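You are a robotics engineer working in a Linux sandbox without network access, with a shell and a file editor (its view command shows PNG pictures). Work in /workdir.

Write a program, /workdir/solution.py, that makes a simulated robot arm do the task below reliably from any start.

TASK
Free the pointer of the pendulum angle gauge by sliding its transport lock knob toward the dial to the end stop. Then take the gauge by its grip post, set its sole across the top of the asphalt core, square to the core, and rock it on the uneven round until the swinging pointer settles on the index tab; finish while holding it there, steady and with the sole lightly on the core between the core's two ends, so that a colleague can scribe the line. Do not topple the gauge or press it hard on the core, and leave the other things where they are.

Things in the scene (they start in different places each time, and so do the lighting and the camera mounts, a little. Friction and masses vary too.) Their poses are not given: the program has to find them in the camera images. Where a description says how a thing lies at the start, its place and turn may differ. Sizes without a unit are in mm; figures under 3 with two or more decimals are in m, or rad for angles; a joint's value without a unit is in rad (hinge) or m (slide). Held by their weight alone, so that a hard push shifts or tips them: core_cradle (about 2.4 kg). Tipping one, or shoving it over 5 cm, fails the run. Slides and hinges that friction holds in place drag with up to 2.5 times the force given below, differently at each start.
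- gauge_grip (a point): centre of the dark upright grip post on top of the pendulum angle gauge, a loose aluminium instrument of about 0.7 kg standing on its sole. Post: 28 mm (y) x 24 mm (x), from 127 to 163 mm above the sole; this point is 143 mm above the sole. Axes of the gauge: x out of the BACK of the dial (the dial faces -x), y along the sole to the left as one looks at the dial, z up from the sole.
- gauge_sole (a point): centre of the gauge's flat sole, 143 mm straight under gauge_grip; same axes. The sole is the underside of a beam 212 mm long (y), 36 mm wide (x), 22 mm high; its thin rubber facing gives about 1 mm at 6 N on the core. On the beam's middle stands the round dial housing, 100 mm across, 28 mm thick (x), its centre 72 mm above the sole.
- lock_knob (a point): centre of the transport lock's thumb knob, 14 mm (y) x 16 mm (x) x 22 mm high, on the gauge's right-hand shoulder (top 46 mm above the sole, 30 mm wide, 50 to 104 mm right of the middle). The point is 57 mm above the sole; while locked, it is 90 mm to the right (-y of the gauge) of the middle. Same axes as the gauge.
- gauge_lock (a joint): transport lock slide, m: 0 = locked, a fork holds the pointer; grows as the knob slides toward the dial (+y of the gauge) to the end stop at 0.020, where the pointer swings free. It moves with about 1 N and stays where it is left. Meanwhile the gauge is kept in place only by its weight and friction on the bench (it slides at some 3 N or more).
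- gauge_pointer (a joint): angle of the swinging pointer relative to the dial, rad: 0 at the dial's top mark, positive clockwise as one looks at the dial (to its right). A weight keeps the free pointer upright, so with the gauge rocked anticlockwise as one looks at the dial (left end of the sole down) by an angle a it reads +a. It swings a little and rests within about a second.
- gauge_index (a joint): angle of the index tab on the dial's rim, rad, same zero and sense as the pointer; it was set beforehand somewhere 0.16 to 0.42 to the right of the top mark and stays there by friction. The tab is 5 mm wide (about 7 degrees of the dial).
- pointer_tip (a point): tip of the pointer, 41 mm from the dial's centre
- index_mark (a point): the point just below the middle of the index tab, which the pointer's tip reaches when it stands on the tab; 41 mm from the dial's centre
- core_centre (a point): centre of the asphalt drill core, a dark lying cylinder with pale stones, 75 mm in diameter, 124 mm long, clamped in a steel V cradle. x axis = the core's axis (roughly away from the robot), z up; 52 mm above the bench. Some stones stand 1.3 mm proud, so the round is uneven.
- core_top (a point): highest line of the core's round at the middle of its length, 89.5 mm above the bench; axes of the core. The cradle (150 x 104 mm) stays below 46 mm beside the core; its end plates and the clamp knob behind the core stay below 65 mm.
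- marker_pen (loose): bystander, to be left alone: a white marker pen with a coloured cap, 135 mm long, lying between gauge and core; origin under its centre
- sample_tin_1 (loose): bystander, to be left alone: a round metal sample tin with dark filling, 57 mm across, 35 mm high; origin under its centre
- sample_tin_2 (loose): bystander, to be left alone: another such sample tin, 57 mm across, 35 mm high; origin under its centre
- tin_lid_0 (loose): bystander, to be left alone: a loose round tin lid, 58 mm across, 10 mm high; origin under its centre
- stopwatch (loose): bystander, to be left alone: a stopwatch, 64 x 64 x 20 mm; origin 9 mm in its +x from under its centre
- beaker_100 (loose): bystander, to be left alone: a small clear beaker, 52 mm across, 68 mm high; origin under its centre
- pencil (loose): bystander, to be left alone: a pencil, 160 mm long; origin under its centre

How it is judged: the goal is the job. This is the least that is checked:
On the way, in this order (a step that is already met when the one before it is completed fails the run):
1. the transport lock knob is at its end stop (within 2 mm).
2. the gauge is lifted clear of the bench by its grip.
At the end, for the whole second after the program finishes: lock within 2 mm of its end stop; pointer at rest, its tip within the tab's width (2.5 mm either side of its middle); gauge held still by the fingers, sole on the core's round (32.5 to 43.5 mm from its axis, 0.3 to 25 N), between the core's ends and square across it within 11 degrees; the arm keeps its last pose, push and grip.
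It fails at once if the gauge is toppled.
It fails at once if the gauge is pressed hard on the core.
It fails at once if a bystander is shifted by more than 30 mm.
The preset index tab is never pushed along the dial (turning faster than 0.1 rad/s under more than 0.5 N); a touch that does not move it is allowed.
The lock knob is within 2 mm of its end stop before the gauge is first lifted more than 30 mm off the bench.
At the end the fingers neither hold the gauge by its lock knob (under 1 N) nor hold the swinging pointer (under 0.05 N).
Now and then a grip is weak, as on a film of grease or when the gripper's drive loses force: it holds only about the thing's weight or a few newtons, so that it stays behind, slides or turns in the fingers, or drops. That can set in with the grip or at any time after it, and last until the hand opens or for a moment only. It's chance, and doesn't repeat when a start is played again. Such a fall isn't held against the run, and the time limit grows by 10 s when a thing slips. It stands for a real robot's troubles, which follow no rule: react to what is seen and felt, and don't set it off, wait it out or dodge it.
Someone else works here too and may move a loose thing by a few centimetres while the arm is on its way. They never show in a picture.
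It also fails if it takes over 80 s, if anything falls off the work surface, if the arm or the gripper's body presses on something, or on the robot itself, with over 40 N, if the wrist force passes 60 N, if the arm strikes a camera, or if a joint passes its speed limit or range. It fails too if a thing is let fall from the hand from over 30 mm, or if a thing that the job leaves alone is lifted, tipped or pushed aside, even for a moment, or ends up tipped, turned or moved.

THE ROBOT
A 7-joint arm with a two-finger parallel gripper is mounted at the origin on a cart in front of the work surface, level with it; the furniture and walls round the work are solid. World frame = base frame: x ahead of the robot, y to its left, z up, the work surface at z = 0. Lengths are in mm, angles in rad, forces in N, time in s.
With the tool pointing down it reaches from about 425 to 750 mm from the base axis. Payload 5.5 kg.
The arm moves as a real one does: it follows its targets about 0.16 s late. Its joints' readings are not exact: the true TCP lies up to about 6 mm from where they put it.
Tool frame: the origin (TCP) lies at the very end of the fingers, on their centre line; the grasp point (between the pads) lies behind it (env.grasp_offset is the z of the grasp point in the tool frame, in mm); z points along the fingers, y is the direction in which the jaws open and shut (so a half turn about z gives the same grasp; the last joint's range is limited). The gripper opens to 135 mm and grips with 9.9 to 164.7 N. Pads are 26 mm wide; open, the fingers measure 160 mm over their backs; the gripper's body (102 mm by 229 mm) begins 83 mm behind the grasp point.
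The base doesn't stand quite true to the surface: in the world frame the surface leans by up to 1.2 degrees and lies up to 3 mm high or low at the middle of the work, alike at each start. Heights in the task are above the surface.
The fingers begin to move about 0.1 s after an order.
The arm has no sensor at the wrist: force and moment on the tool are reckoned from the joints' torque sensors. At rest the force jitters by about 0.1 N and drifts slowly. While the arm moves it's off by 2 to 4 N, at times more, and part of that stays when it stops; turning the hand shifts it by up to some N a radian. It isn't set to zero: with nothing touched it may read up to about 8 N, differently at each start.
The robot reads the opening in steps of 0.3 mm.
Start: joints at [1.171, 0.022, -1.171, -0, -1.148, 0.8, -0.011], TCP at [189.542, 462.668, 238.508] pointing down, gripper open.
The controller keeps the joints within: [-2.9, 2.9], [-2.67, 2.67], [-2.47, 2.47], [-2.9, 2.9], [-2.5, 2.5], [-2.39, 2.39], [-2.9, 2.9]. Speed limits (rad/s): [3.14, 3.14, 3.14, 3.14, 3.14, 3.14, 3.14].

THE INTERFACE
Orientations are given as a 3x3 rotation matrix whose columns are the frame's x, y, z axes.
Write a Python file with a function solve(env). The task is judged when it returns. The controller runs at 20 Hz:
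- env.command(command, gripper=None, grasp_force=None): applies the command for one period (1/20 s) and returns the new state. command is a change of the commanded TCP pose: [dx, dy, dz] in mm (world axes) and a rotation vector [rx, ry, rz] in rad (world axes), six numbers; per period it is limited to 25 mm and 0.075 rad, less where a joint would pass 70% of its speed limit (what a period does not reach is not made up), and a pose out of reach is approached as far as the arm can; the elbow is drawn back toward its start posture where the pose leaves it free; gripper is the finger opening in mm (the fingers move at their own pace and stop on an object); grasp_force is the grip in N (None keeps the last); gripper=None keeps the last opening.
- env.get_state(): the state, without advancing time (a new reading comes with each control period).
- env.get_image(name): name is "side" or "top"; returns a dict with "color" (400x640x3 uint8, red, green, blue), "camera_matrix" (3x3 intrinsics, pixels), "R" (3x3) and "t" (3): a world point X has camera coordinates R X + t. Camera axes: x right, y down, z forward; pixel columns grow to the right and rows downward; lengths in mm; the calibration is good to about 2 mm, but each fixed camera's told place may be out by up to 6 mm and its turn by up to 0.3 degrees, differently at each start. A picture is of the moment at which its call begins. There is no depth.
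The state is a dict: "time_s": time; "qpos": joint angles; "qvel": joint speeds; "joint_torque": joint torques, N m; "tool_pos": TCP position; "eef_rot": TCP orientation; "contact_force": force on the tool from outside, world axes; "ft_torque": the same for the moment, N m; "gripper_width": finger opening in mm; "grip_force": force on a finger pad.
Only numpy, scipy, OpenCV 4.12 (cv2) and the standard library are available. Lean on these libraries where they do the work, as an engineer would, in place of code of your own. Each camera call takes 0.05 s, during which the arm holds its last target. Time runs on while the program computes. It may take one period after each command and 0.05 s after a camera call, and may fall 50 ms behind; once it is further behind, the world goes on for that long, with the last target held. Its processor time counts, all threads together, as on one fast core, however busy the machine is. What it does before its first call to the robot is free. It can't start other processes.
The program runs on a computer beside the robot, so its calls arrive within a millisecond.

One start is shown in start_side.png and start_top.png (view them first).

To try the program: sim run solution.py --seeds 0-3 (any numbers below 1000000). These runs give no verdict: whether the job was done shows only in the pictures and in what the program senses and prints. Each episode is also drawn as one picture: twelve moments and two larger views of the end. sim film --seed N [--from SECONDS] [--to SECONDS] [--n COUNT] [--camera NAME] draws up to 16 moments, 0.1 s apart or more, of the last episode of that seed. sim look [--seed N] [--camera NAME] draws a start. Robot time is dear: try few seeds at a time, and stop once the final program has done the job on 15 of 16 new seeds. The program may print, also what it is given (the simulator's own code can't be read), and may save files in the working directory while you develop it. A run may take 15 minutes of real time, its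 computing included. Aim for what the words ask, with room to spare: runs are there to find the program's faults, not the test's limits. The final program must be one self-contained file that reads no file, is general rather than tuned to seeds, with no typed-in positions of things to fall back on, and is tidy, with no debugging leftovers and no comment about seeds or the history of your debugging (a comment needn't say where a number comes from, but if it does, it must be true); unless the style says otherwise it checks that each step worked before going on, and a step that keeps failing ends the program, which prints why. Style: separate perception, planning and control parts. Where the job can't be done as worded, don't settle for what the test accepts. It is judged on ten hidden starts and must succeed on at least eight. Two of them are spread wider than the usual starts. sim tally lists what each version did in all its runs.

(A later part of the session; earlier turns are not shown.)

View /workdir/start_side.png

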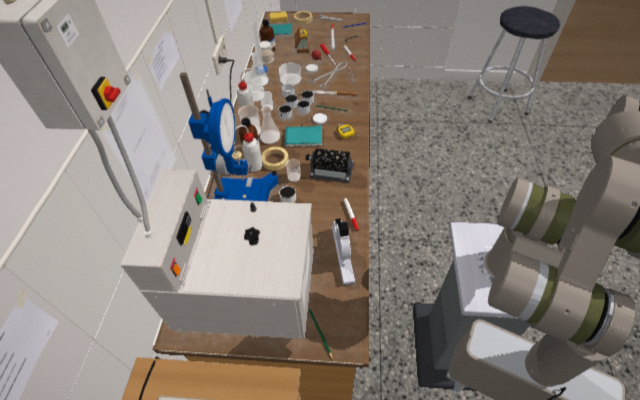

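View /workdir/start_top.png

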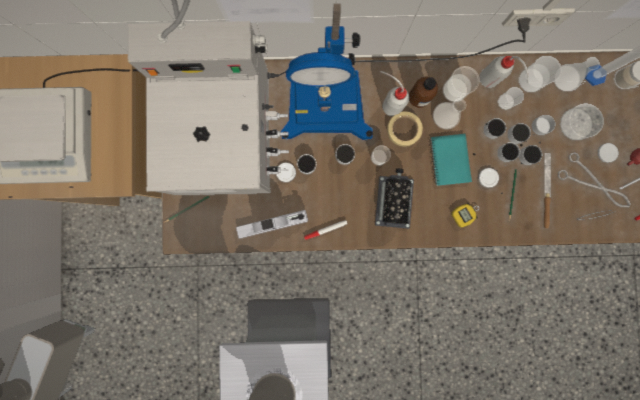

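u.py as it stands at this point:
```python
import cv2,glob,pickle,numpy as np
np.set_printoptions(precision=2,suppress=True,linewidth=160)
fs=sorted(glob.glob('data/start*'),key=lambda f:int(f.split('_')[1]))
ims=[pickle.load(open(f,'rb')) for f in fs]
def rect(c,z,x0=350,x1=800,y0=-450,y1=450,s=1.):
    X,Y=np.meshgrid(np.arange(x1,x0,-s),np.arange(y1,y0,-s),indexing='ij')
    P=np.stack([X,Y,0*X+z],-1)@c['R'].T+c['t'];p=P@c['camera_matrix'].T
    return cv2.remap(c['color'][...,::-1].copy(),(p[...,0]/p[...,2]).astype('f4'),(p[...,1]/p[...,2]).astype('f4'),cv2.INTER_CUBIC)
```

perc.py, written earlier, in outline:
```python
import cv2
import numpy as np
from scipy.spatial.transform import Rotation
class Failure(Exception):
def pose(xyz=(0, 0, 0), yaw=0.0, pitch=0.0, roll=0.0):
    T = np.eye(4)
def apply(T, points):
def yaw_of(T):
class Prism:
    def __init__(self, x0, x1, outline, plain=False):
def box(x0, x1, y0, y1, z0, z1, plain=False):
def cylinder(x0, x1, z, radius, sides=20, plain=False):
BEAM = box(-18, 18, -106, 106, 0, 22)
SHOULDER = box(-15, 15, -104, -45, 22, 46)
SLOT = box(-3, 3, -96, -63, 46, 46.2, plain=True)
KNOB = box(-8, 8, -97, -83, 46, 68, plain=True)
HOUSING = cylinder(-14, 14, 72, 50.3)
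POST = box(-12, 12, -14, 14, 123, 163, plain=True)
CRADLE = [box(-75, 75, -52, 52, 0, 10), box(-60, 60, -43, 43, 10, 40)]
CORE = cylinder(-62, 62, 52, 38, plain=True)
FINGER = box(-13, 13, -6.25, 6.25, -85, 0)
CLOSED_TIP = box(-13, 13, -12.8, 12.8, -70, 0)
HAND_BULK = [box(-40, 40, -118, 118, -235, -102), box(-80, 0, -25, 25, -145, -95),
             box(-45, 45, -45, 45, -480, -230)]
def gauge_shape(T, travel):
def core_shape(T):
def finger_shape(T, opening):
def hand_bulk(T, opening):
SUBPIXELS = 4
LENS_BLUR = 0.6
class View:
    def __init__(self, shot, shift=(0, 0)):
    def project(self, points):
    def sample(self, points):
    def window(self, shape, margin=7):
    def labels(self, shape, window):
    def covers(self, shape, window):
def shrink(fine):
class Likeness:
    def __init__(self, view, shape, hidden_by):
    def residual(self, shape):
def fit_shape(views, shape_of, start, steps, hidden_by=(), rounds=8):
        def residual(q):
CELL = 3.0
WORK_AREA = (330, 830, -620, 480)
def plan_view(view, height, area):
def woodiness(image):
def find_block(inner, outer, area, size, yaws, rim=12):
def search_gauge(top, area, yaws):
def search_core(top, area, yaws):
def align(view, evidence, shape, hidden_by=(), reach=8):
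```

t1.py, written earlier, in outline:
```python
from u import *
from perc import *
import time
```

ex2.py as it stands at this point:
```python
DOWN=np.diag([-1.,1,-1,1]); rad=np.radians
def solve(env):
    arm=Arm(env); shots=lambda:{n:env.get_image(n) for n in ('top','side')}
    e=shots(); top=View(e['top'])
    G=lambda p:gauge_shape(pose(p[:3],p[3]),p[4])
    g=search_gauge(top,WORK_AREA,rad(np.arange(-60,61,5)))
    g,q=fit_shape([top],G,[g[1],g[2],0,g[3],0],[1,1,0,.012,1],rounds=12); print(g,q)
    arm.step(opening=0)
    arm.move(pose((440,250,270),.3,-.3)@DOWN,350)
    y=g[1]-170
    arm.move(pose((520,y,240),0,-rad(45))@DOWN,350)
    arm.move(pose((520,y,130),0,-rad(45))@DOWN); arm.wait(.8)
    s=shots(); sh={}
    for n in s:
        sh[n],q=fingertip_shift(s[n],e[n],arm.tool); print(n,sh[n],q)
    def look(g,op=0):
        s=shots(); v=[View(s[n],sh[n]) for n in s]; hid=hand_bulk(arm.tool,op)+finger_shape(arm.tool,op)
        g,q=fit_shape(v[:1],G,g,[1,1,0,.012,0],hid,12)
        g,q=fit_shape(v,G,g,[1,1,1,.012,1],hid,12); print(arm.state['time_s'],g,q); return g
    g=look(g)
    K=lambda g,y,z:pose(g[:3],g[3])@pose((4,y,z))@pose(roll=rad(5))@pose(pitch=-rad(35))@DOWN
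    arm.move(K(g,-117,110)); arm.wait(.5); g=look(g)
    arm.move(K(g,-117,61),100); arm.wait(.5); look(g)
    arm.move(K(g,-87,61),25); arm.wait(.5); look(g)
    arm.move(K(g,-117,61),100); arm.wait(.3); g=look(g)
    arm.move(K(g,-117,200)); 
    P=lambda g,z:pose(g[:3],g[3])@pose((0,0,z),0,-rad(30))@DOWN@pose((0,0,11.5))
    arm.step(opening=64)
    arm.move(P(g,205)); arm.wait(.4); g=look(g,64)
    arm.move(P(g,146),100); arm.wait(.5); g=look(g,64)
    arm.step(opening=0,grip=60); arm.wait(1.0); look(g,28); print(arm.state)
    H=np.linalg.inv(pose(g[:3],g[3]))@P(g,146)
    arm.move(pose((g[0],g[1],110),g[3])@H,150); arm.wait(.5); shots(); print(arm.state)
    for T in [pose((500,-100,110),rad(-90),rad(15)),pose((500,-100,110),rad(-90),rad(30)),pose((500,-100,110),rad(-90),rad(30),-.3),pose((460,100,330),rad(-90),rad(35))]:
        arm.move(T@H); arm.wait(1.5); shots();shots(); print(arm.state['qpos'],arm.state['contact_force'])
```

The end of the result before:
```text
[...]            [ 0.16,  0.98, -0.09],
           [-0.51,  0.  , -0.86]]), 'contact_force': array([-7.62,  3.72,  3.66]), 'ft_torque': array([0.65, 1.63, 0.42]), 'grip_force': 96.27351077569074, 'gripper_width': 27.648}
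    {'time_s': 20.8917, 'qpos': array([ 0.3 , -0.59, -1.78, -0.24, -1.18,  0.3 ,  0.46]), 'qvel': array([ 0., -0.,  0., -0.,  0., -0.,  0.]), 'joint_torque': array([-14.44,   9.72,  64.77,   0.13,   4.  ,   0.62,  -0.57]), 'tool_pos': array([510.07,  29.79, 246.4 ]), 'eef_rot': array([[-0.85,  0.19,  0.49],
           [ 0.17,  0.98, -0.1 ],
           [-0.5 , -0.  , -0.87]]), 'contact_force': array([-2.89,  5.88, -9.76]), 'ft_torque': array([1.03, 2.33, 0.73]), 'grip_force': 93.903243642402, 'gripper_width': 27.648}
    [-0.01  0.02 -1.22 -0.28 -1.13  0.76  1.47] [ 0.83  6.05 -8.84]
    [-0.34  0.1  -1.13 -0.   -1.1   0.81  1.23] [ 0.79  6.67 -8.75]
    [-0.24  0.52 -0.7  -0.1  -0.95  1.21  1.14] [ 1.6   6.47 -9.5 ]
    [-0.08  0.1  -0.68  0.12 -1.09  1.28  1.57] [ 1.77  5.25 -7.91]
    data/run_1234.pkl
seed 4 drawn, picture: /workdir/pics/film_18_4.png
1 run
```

```bash
cd /workdir; cat > v2.py <<'E'
from u import *
from perc import *
import sys
log,pics=pickle.load(open(sys.argv[1],'rb'))
def crop(p,z=4,w=110,h=100,off=(0,0,0)):
    n,s,c=p;v=View(c);u=v.project(s['tool_pos']+off)
    im=cv2.getRectSubPix(c['color'][...,::-1].copy(),(w,h),tuple(np.round(u)+.5));im=cv2.resize(im,None,fx=z,fy=z,interpolation=cv2.INTER_CUBIC)
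    cv2.putText(im,'%s %.1f'%(n,s['time_s']),(5,15),0,.5,(0,255,255));return im
def grid(l,n):
    l=l+[l[0]*0]*(-len(l)%n);return np.vstack([np.hstack(l[i:i+n]) for i in range(0,len(l),n)])
if __name__=='__main__':
    cv2.imwrite('z1.png',grid([crop(p) for p in pics[4:20]],4))
    cv2.imwrite('z2.png',grid([crop(p,8,100,80,(0,0,-60)) for p in pics[23::4]],2))
    for s in log:
        if 8<s['time_s']<12.2: print('%.2f'%s['time_s'],s['tool_pos'],s['contact_force'])
E
python3 v2.py data/run_1234.pkl
```

View /workdir/z1.png

View /workdir/z2.png

```text
8.05 [483.58 -99.82  95.37] [-3.16  6.75 -4.07]
8.10 [ 483.53 -100.28   91.63] [-3.64  5.7  -3.93]
8.15 [ 483.63 -100.87   87.97] [-2.94  5.88 -3.68]
8.20 [ 483.61 -101.38   84.21] [-2.41  6.39 -4.09]
8.25 [ 483.8  -101.3    80.63] [-2.83  6.6  -2.88]
8.30 [ 484.23 -100.62   77.12] [-3.7   6.77 -2.41]
8.35 [484.55 -99.83  73.51] [-3.61  6.53 -2.96]
8.40 [484.74 -99.19  70.03] [-3.07  6.44 -3.36]
8.45 [484.84 -98.75  66.83] [-4.    6.18 -4.17]
8.50 [484.86 -98.63  64.04] [-3.99  6.24 -3.89]
8.55 [484.85 -98.73  61.76] [-2.82  5.62 -4.4 ]
8.60 [484.83 -98.88  60.07] [-3.34  4.93 -4.32]
8.65 [484.82 -99.04  58.98] [-3.1   4.28 -3.89]
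8.70 [484.81 -99.22  58.38] [-2.93  4.34 -3.87]
8.75 [484.82 -99.38  58.08] [-3.26  4.15 -4.06]
8.80 [484.84 -99.52  57.94] [-3.15  4.14 -3.64]
8.85 [484.84 -99.63  57.88] [-3.39  3.82 -3.82]
8.90 [484.84 -99.7   57.84] [-3.17  3.82 -3.47]
8.95 [484.84 -99.75  57.81] [-3.29  3.69 -3.36]
9.00 [484.83 -99.77  57.8 ] [-3.17  3.67 -3.63]
9.05 [484.83 -99.79  57.78] [-3.47  3.83 -3.52]
9.20 [484.81 -99.79  57.74] [-3.26  3.84 -3.37]
9.25 [484.81 -99.79  57.73] [-3.27  3.83 -3.36]
9.30 [484.83 -99.8   57.74] [-3.34  3.71 -3.47]
9.35 [484.86 -99.83  57.76] [-3.56  3.75 -3.33]
9.40 [484.93 -99.88  57.81] [-3.44  3.88 -3.39]
9.45 [485.03 -99.96  57.87] [-3.34  3.68 -2.96]
9.50 [485.25 -99.78  57.98] [-3.68  3.5  -3.23]
9.55 [485.62 -98.95  58.11] [-3.34  3.71 -2.95]
9.60 [486.1  -97.7   58.26] [-3.38  3.09 -3.08]
9.65 [486.55 -96.39  58.36] [-1.92  3.64 -2.8 ]
9.70 [486.61 -95.77  58.22] [-2.41  3.56 -3.17]
9.75 [486.5  -95.46  57.98] [-2.47  3.26 -3.45]
9.80 [486.45 -95.05  57.77] [-2.13  2.86 -3.46]
9.85 [486.51 -94.4   57.61] [-2.25  3.15 -3.57]
9.90 [486.66 -93.59  57.49] [-2.87  3.19 -3.19]
9.95 [486.83 -92.71  57.39] [-2.65  3.51 -3.36]
10.00 [487.02 -91.81  57.3 ] [-2.65  3.6  -3.66]
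10.05 [487.22 -90.92  57.22] [-4.22  2.92 -3.59]
10.10 [487.45 -90.19  57.18] [-3.83  3.01 -2.61]
10.15 [487.59 -89.29  57.07] [-3.57  2.08 -1.46]
10.20 [487.59 -88.12  56.87] [-2.74  3.37 -2.19]
10.25 [487.54 -86.85  56.88] [-3.8   3.   -2.86]
10.30 [487.49 -85.6   56.9 ] [-4.43  2.78 -2.51]
10.35 [487.5  -84.42  56.92] [-4.57  2.83 -3.39]
10.40 [487.56 -83.26  56.95] [-5.08  2.72 -3.58]
10.45 [487.66 -82.12  56.98] [-5.47  2.84 -3.93]
10.50 [487.84 -81.04  57.04] [-5.19  2.76 -3.12]
10.55 [488.07 -80.03  57.12] [-5.12  3.33 -3.53]
10.60 [488.29 -79.04  57.18] [-5.14  3.71 -3.6 ]
10.65 [488.48 -78.08  57.2 ] [-4.97  3.29 -4.09]
10.70 [488.64 -77.14  57.2 ] [-4.86  3.61 -4.26]
10.75 [488.8  -76.24  57.19] [-5.63  3.74 -4.72]
10.80 [488.95 -75.38  57.17] [-5.23  3.25 -4.42]
10.85 [489.09 -74.58  57.15] [-5.49  3.62 -4.21]
10.90 [489.23 -73.83  57.14] [-5.67  4.37 -3.74]
10.95 [489.35 -73.14  57.12] [-5.08  4.46 -3.81]
11.00 [489.47 -72.52  57.1 ] [-4.99  4.21 -3.81]
11.05 [489.57 -71.96  57.08] [-4.86  4.07 -3.32]
11.10 [489.65 -71.47  57.07] [-4.98  4.19 -3.41]
11.15 [489.72 -71.07  57.05] [-5.11  4.03 -3.14]
11.20 [489.78 -70.75  57.04] [-4.94  4.09 -3.11]
11.25 [489.81 -70.51  57.03] [-5.19  4.29 -2.92]
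11.30 [489.84 -70.36  57.03] [-5.48  4.22 -2.74]
11.35 [489.85 -70.25  57.02] [-5.37  4.08 -2.71]
11.40 [489.86 -70.19  57.02] [-5.38  4.34 -2.56]
11.45 [489.86 -70.15  57.02] [-5.32  4.43 -2.47]
11.50 [489.86 -70.13  57.02] [-5.24  4.29 -2.43]
11.55 [489.86 -70.13  57.02] [-5.16  4.26 -2.46]
11.60 [489.86 -70.13  57.02] [-5.27  4.26 -2.43]
11.65 [489.86 -70.13  57.01] [-5.24  4.14 -2.49]
11.70 [489.86 -70.13  57.01] [-5.29  4.45 -2.59]
12.02 [489.85 -70.12  57.01] [-4.97  4.37 -2.29]
12.07 [489.85 -70.12  57.01] [-5.01  4.46 -2.35]
12.12 [489.83 -70.19  57.01] [-4.6   6.81 -2.46]
12.17 [489.58 -71.9   57.01] [-4.5   8.03 -2.49]
```

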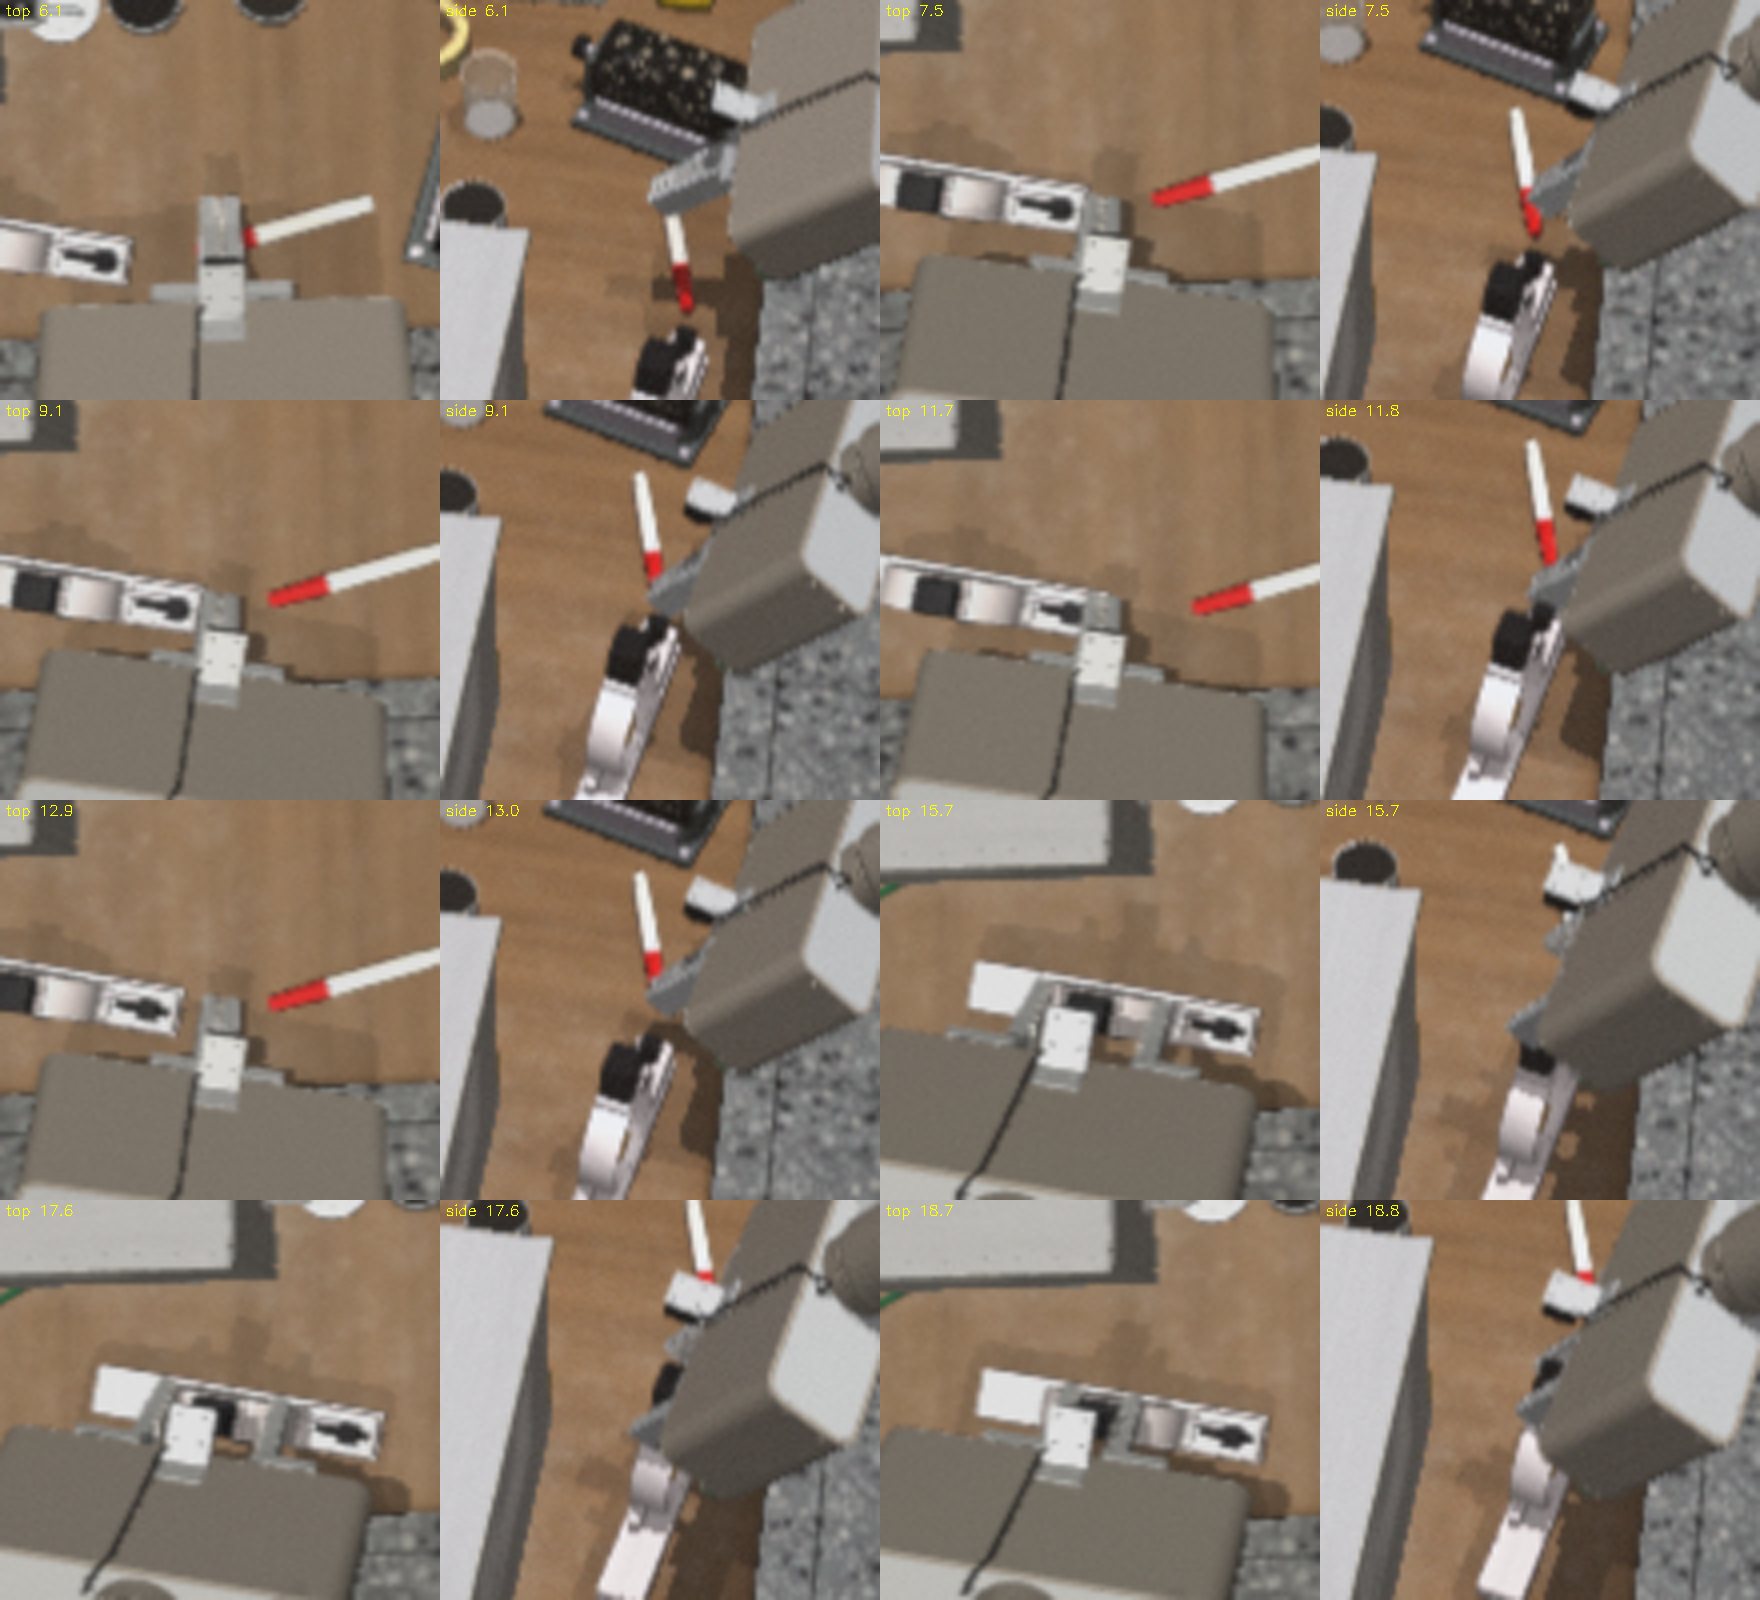

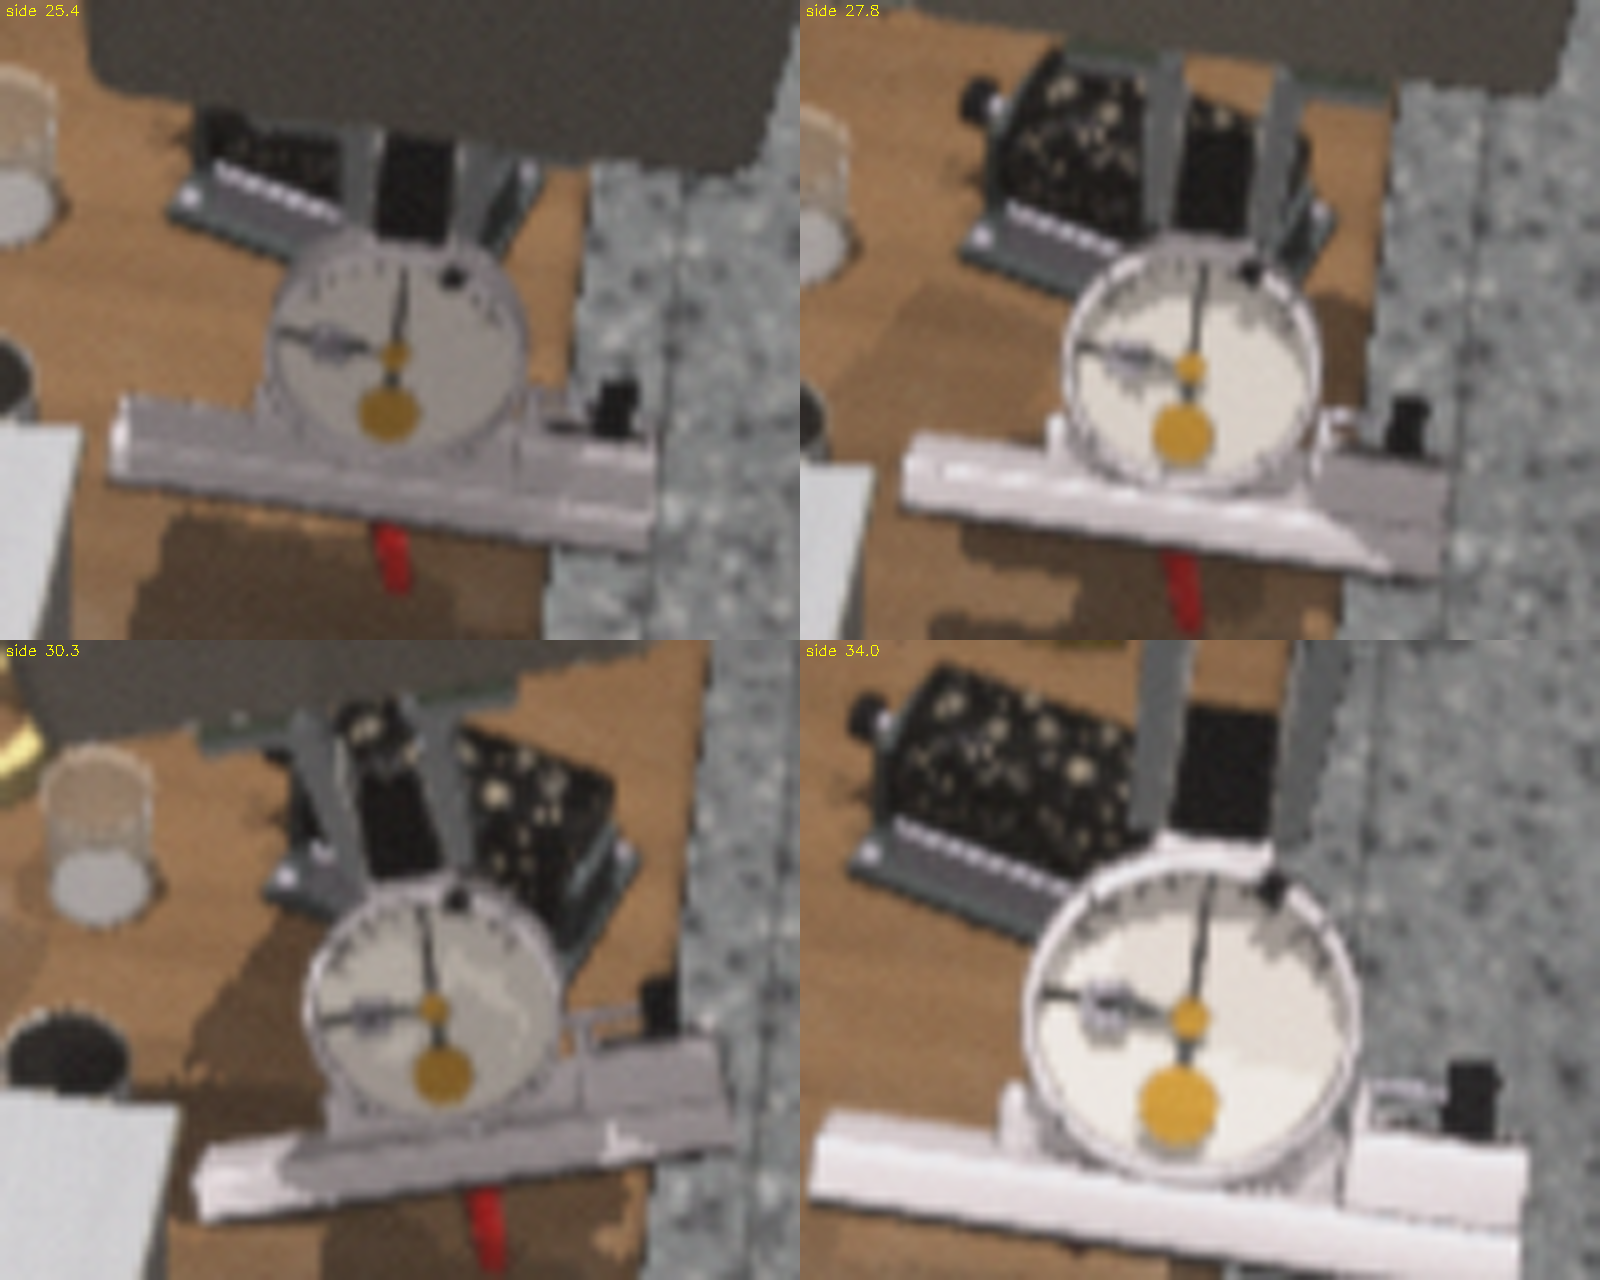

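```bash
cd /workdir; python3 - <<'E'
s=open('ex2.py').read()
s=s[:s.index("    arm.move(K(g,-87,61),25)")]
s+='''
    for y in np.arange(-115,-86,2):
        arm.move(K(g,y,61),25); arm.wait(.25); shots()
    arm.move(K(g,-117,61),100); arm.wait(.3); shots()
'''
open('ex3.py','w').write(s)
E
cat perc.py ctl.py ex3.py dev.py > r.py; sim run r.py --seeds 4 | tee out; python3 - $(grep -o 'data/run.*pkl' out) <<'E'
from v2 import *
ref=pics[8][1]['tool_pos']
l=[]
for n,s,c in pics[8::2]:
    print(s['time_s'],s['tool_pos'],s['contact_force'])
    l.append(crop((n,s,c),8,56,26,ref-s['tool_pos']+[5,45,0]))
for n,s,c in pics[9::4]:
    l.append(crop((n,s,c),8,56,26,ref-s['tool_pos']+[5,25,0]))
cv2.imwrite('z1.png',grid(l,4))
E
```

View /workdir/z1.png

```text
seed 4: ran (21.98 s, 0.28 s of it while the program computed)
  peaks (forces smoothed over 0.04 s; joint_speed as a share of its limit): {'wrist_N': 2.38, 'joint_speed': 0.46}
  printed:
    [493.25  16.38   0.    -0.19   0.31] 0.9271494
    top [-0.25  3.24] 0.9173953
    side [0.94 0.46] 0.80034184
    5.9417 [501.75  15.66  -3.71  -0.18   0.04] 0.88236517
    7.425 [501.71  15.6   -3.89  -0.18  -0.61] 0.88209444
    8.975 [501.72  15.69  -4.2   -0.18  -0.54] 0.8807952
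    data/run_1300.pkl
seed 4 drawn, picture: /workdir/pics/film_19_4.png
1 run
8.975 [484.71 -99.97  57.72] [-3.26  4.44 -3.69]
9.7333 [485.9  -97.23  57.98] [-2.79  3.67 -3.51]
10.4333 [485.69 -96.15  57.35] [-3.45  3.86 -2.98]
11.1333 [485.8  -94.04  57.51] [-3.81  5.13 -2.76]
11.8333 [486.18 -92.07  57.74] [-3.25  5.42 -3.11]
12.5333 [486.47 -90.3   57.55] [-3.53  4.42 -2.16]
13.2333 [486.76 -88.09  57.35] [-2.87  4.34 -1.18]
13.9333 [486.78 -85.93  56.96] [-3.13  5.   -1.17]
14.6333 [487.32 -84.07  57.25] [-3.1   5.68 -4.14]
15.3333 [487.67 -82.11  57.13] [-2.46  3.65 -2.96]
16.0333 [487.91 -80.1   56.92] [-3.83  3.76 -2.02]
16.7333 [488.48 -78.21  57.37] [-3.63  4.08 -3.62]
17.4333 [489.11 -76.37  57.79] [-4.13  3.75 -3.47]
18.1333 [489.83 -74.57  58.36] [-3.53  3.88 -2.91]
18.8333 [490.08 -72.49  58.23] [-3.64  3.15 -1.26]
19.5333 [490.19 -70.46  57.99] [-4.33  3.52 -2.86]
20.5833 [ 485.11 -100.19   58.62] [-2.83  5.81 -2.97]
```

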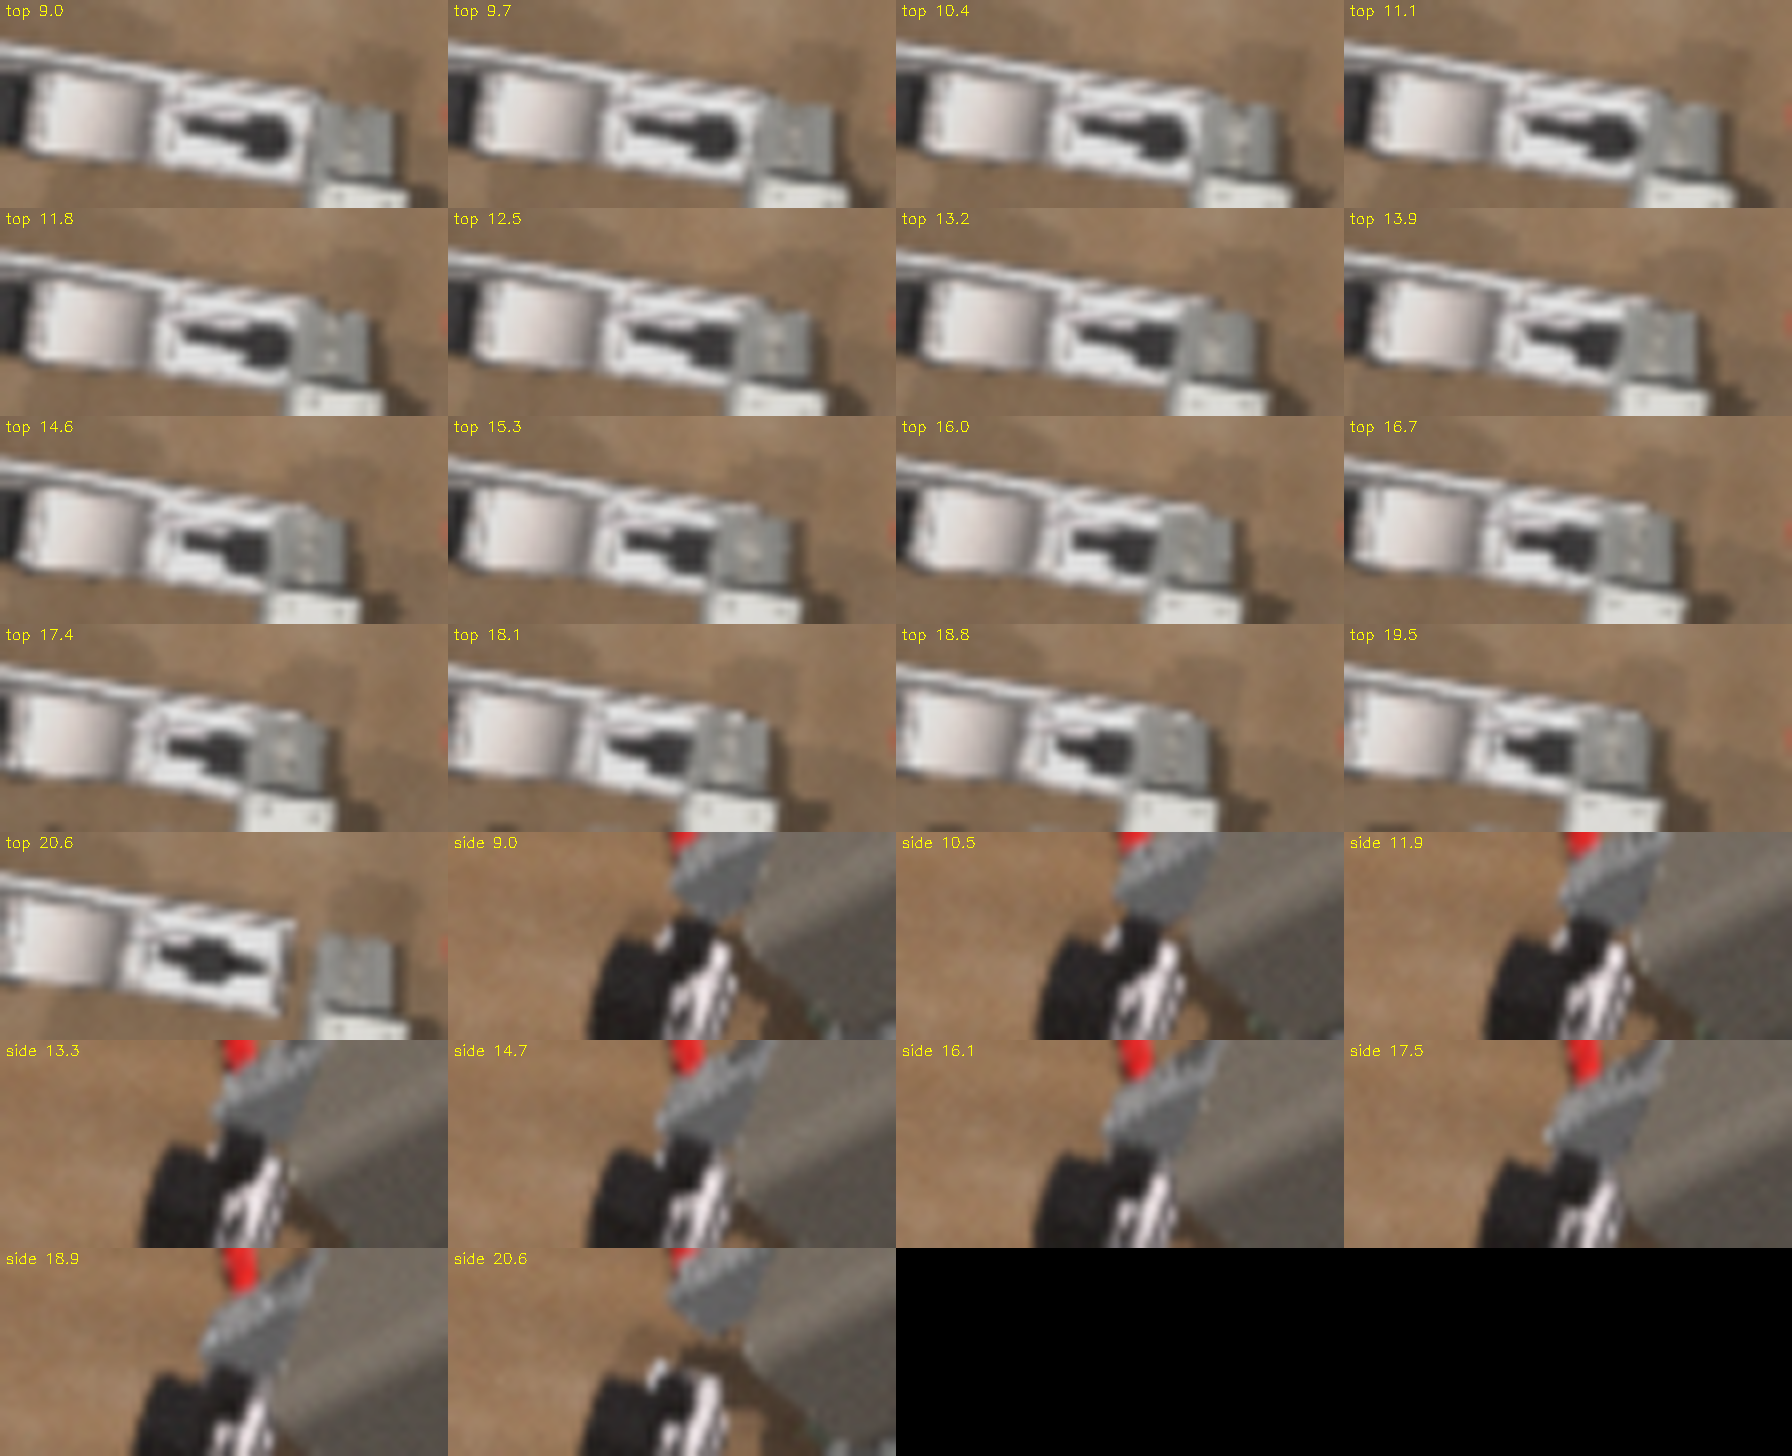

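```bash
cd /workdir; python3 - <<'E'
s=open('ex2.py').read()
s=s[:s.index("    arm.move(K(g,-117,110))")]
s+='''
    def touch(T):
        arm.move(T,150); arm.wait(.8); f0=arm.state['contact_force'][2]; o=[]
        for i in range(200):
            arm.step(np.array([0,0,-.25,0,0,0])); f=arm.state['contact_force'][2]-f0; o.append((arm.tool[2,3],f))
            if f>8: break
        arm.wait(.5); print(np.array(o[-24:]).T,arm.tool[:3,3],arm.state['contact_force'][2]-f0); shots(); arm.move(T,50)
    arm.move(pose((540,-120,200))@DOWN)
    touch(pose((540,-150,12))@DOWN)
    touch(pose((540,-150,20),0,-rad(35))@DOWN)
    arm.move(pose((540,-150,200))@DOWN)
    touch(pose((g[0],g[1],175),g[3])@DOWN)
'''
s=s.replace("arm.move(pose((540,-120,200))@DOWN)","arm.move(pose((560,-170,200))@DOWN)").replace("(540,-150,12))","(560,-170,12))").replace("(540,-150,20)","(560,-170,20)").replace("(540,-150,200)","(540,-170,200)")
open('ex3.py','w').write(s)
E
python3 - <<'E'
from v2 import *
E
python3 - data/run_1300.pkl <<'E'
from v2 import *
from t1 import overlay
sh={'top':[-.25,3.24],'side':[.94,.46]}
o=[]
for n,s,c in pics[2:4]:
    T=np.eye(4);T[:3,:3]=s['eef_rot'];T[:3,3]=s['tool_pos']
    o.append(overlay(View(c,sh[n]),[(CLOSED_TIP,T)],12,(50,70)))
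    o.append(overlay(View(c,sh[n]),gauge_shape(pose((501.7,15.7,-3.8),-.185),0),12,(90 if n=='top' else 50,70)))
cv2.imwrite('z1.png',np.vstack([np.hstack(o[:2]),np.hstack(o[2:]+[o[2][:,:480]*0])]))
ref=None
for n,s,c in pics[8::2]:
    u=View(c).project(np.array([500,70,60.])).astype(int)
    im=c['color'][u[1]-12:u[1]+12,u[0]-25:u[0]+20,2].astype('f4')
    if ref is None: ref=im;W=np.eye(2,3,dtype='f4')
    _,W=cv2.findTransformECC(ref,im,W,cv2.MOTION_TRANSLATION);print(s['tool_pos'],W[:,2]*-2.85,s['contact_force'])
E
```

View /workdir/z1.png

```text
[484.71 -99.97  57.72] [ 0. -0.] [-3.26  4.44 -3.69]
[485.9  -97.23  57.98] [-0.03 -0.03] [-2.79  3.67 -3.51]
[485.69 -96.15  57.35] [-0.05 -0.06] [-3.45  3.86 -2.98]
[485.8  -94.04  57.51] [0.04 0.01] [-3.81  5.13 -2.76]
[486.18 -92.07  57.74] [0.02 0.  ] [-3.25  5.42 -3.11]
[486.47 -90.3   57.55] [ 0.03 -0.01] [-3.53  4.42 -2.16]
[486.76 -88.09  57.35] [ 0.04 -0.02] [-2.87  4.34 -1.18]
[486.78 -85.93  56.96] [0.18 0.09] [-3.13  5.   -1.17]
[487.32 -84.07  57.25] [1.72 0.25] [-3.1   5.68 -4.14]
[487.67 -82.11  57.13] [3.26 0.69] [-2.46  3.65 -2.96]
[487.91 -80.1   56.92] [3.53 0.77] [-3.83  3.76 -2.02]
[488.48 -78.21  57.37] [5.45 1.12] [-3.63  4.08 -3.62]
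[489.11 -76.37  57.79] [7.39 1.59] [-4.13  3.75 -3.47]
[489.83 -74.57  58.36] [9.23 1.98] [-3.53  3.88 -2.91]
[490.08 -72.49  58.23] [9.81 2.06] [-3.64  3.15 -1.26]
[490.19 -70.46  57.99] [10.32  2.24] [-4.33  3.52 -2.86]
[ 485.11 -100.19   58.62] [10.38  2.19] [-2.83  5.81 -2.97]
Traceback (most recent call last):
  File "<stdin>", line 1, in <module>
  File "/workdir/v2.py", line 4, in <module>
    log,pics=pickle.load(open(sys.argv[1],'rb'))
                              ~~~~~~~~^^^
IndexError: list index out of range
```

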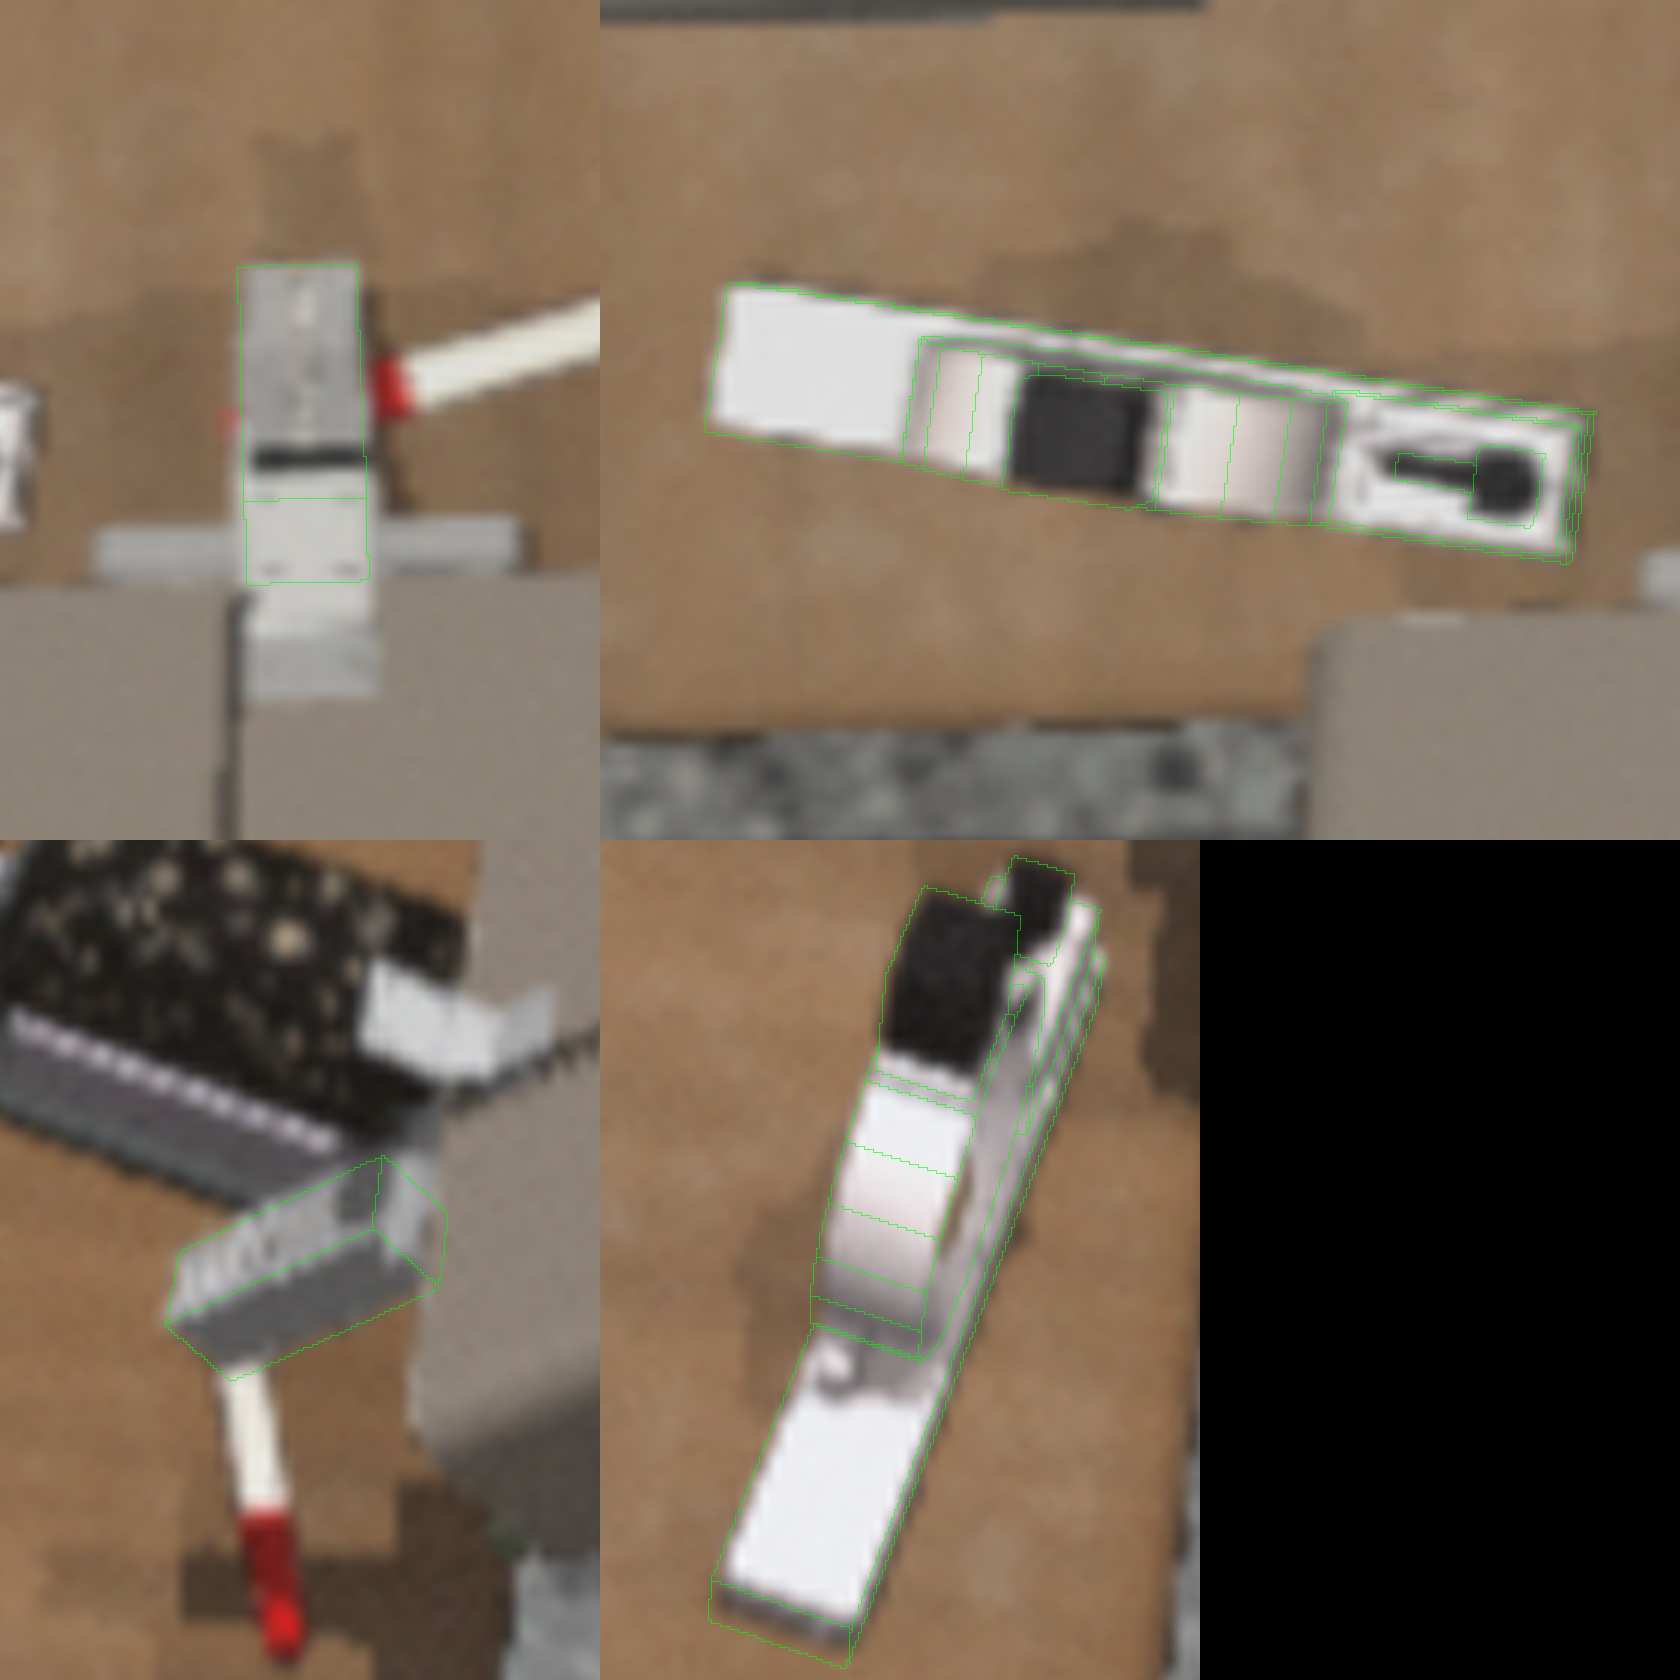

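```bash
cd /workdir; cat >> perc.py <<'E'


DIAL_CELL = 0.5
DIAL_HALF = 70
DIAL_FRONT = -17.0
TAB_RADIUS = 46.0


def dial_picture(view, gauge):
    """The dial's plane as one looks at it, centred on where the hub is expected."""
    span = np.arange(-DIAL_HALF, DIAL_HALF + DIAL_CELL, DIAL_CELL)
    right, down = np.meshgrid(span, span)
    return view.sample(apply(gauge, np.dstack([np.full_like(right, DIAL_FRONT), -right, 72 - down])))
E
python3 - data/run_1234.pkl <<'E'
from v2 import *
DOWN=np.diag([-1.,1,-1,1])
H=pose((0,0,146),0,-np.radians(30))@DOWN@pose((0,0,11.5))
o=[];o2=[]
for n,s,c in pics[23::4]:
    T=np.eye(4);T[:3,:3]=s['eef_rot'];T[:3,3]=s['tool_pos']
    im=dial_picture(View(c,(1,.43)),T@np.linalg.inv(H))
    b=(im[...,0]-im[...,2])/(im[...,0]+im[...,2])
    o2.append(cv2.resize(np.dstack([np.clip(b*400,0,255)]*3),None,fx=1.7,fy=1.7).astype('u1'))
    im=cv2.resize(im[...,::-1],None,fx=1.7,fy=1.7).astype('u1');cv2.circle(im,(238,238),int(46*3.4),(0,255,0));cv2.circle(im,(238,238),2,(0,255,0));o.append(im)
cv2.imwrite('z1.png',grid(o+o2,4))
E
```

View /workdir/z1.png

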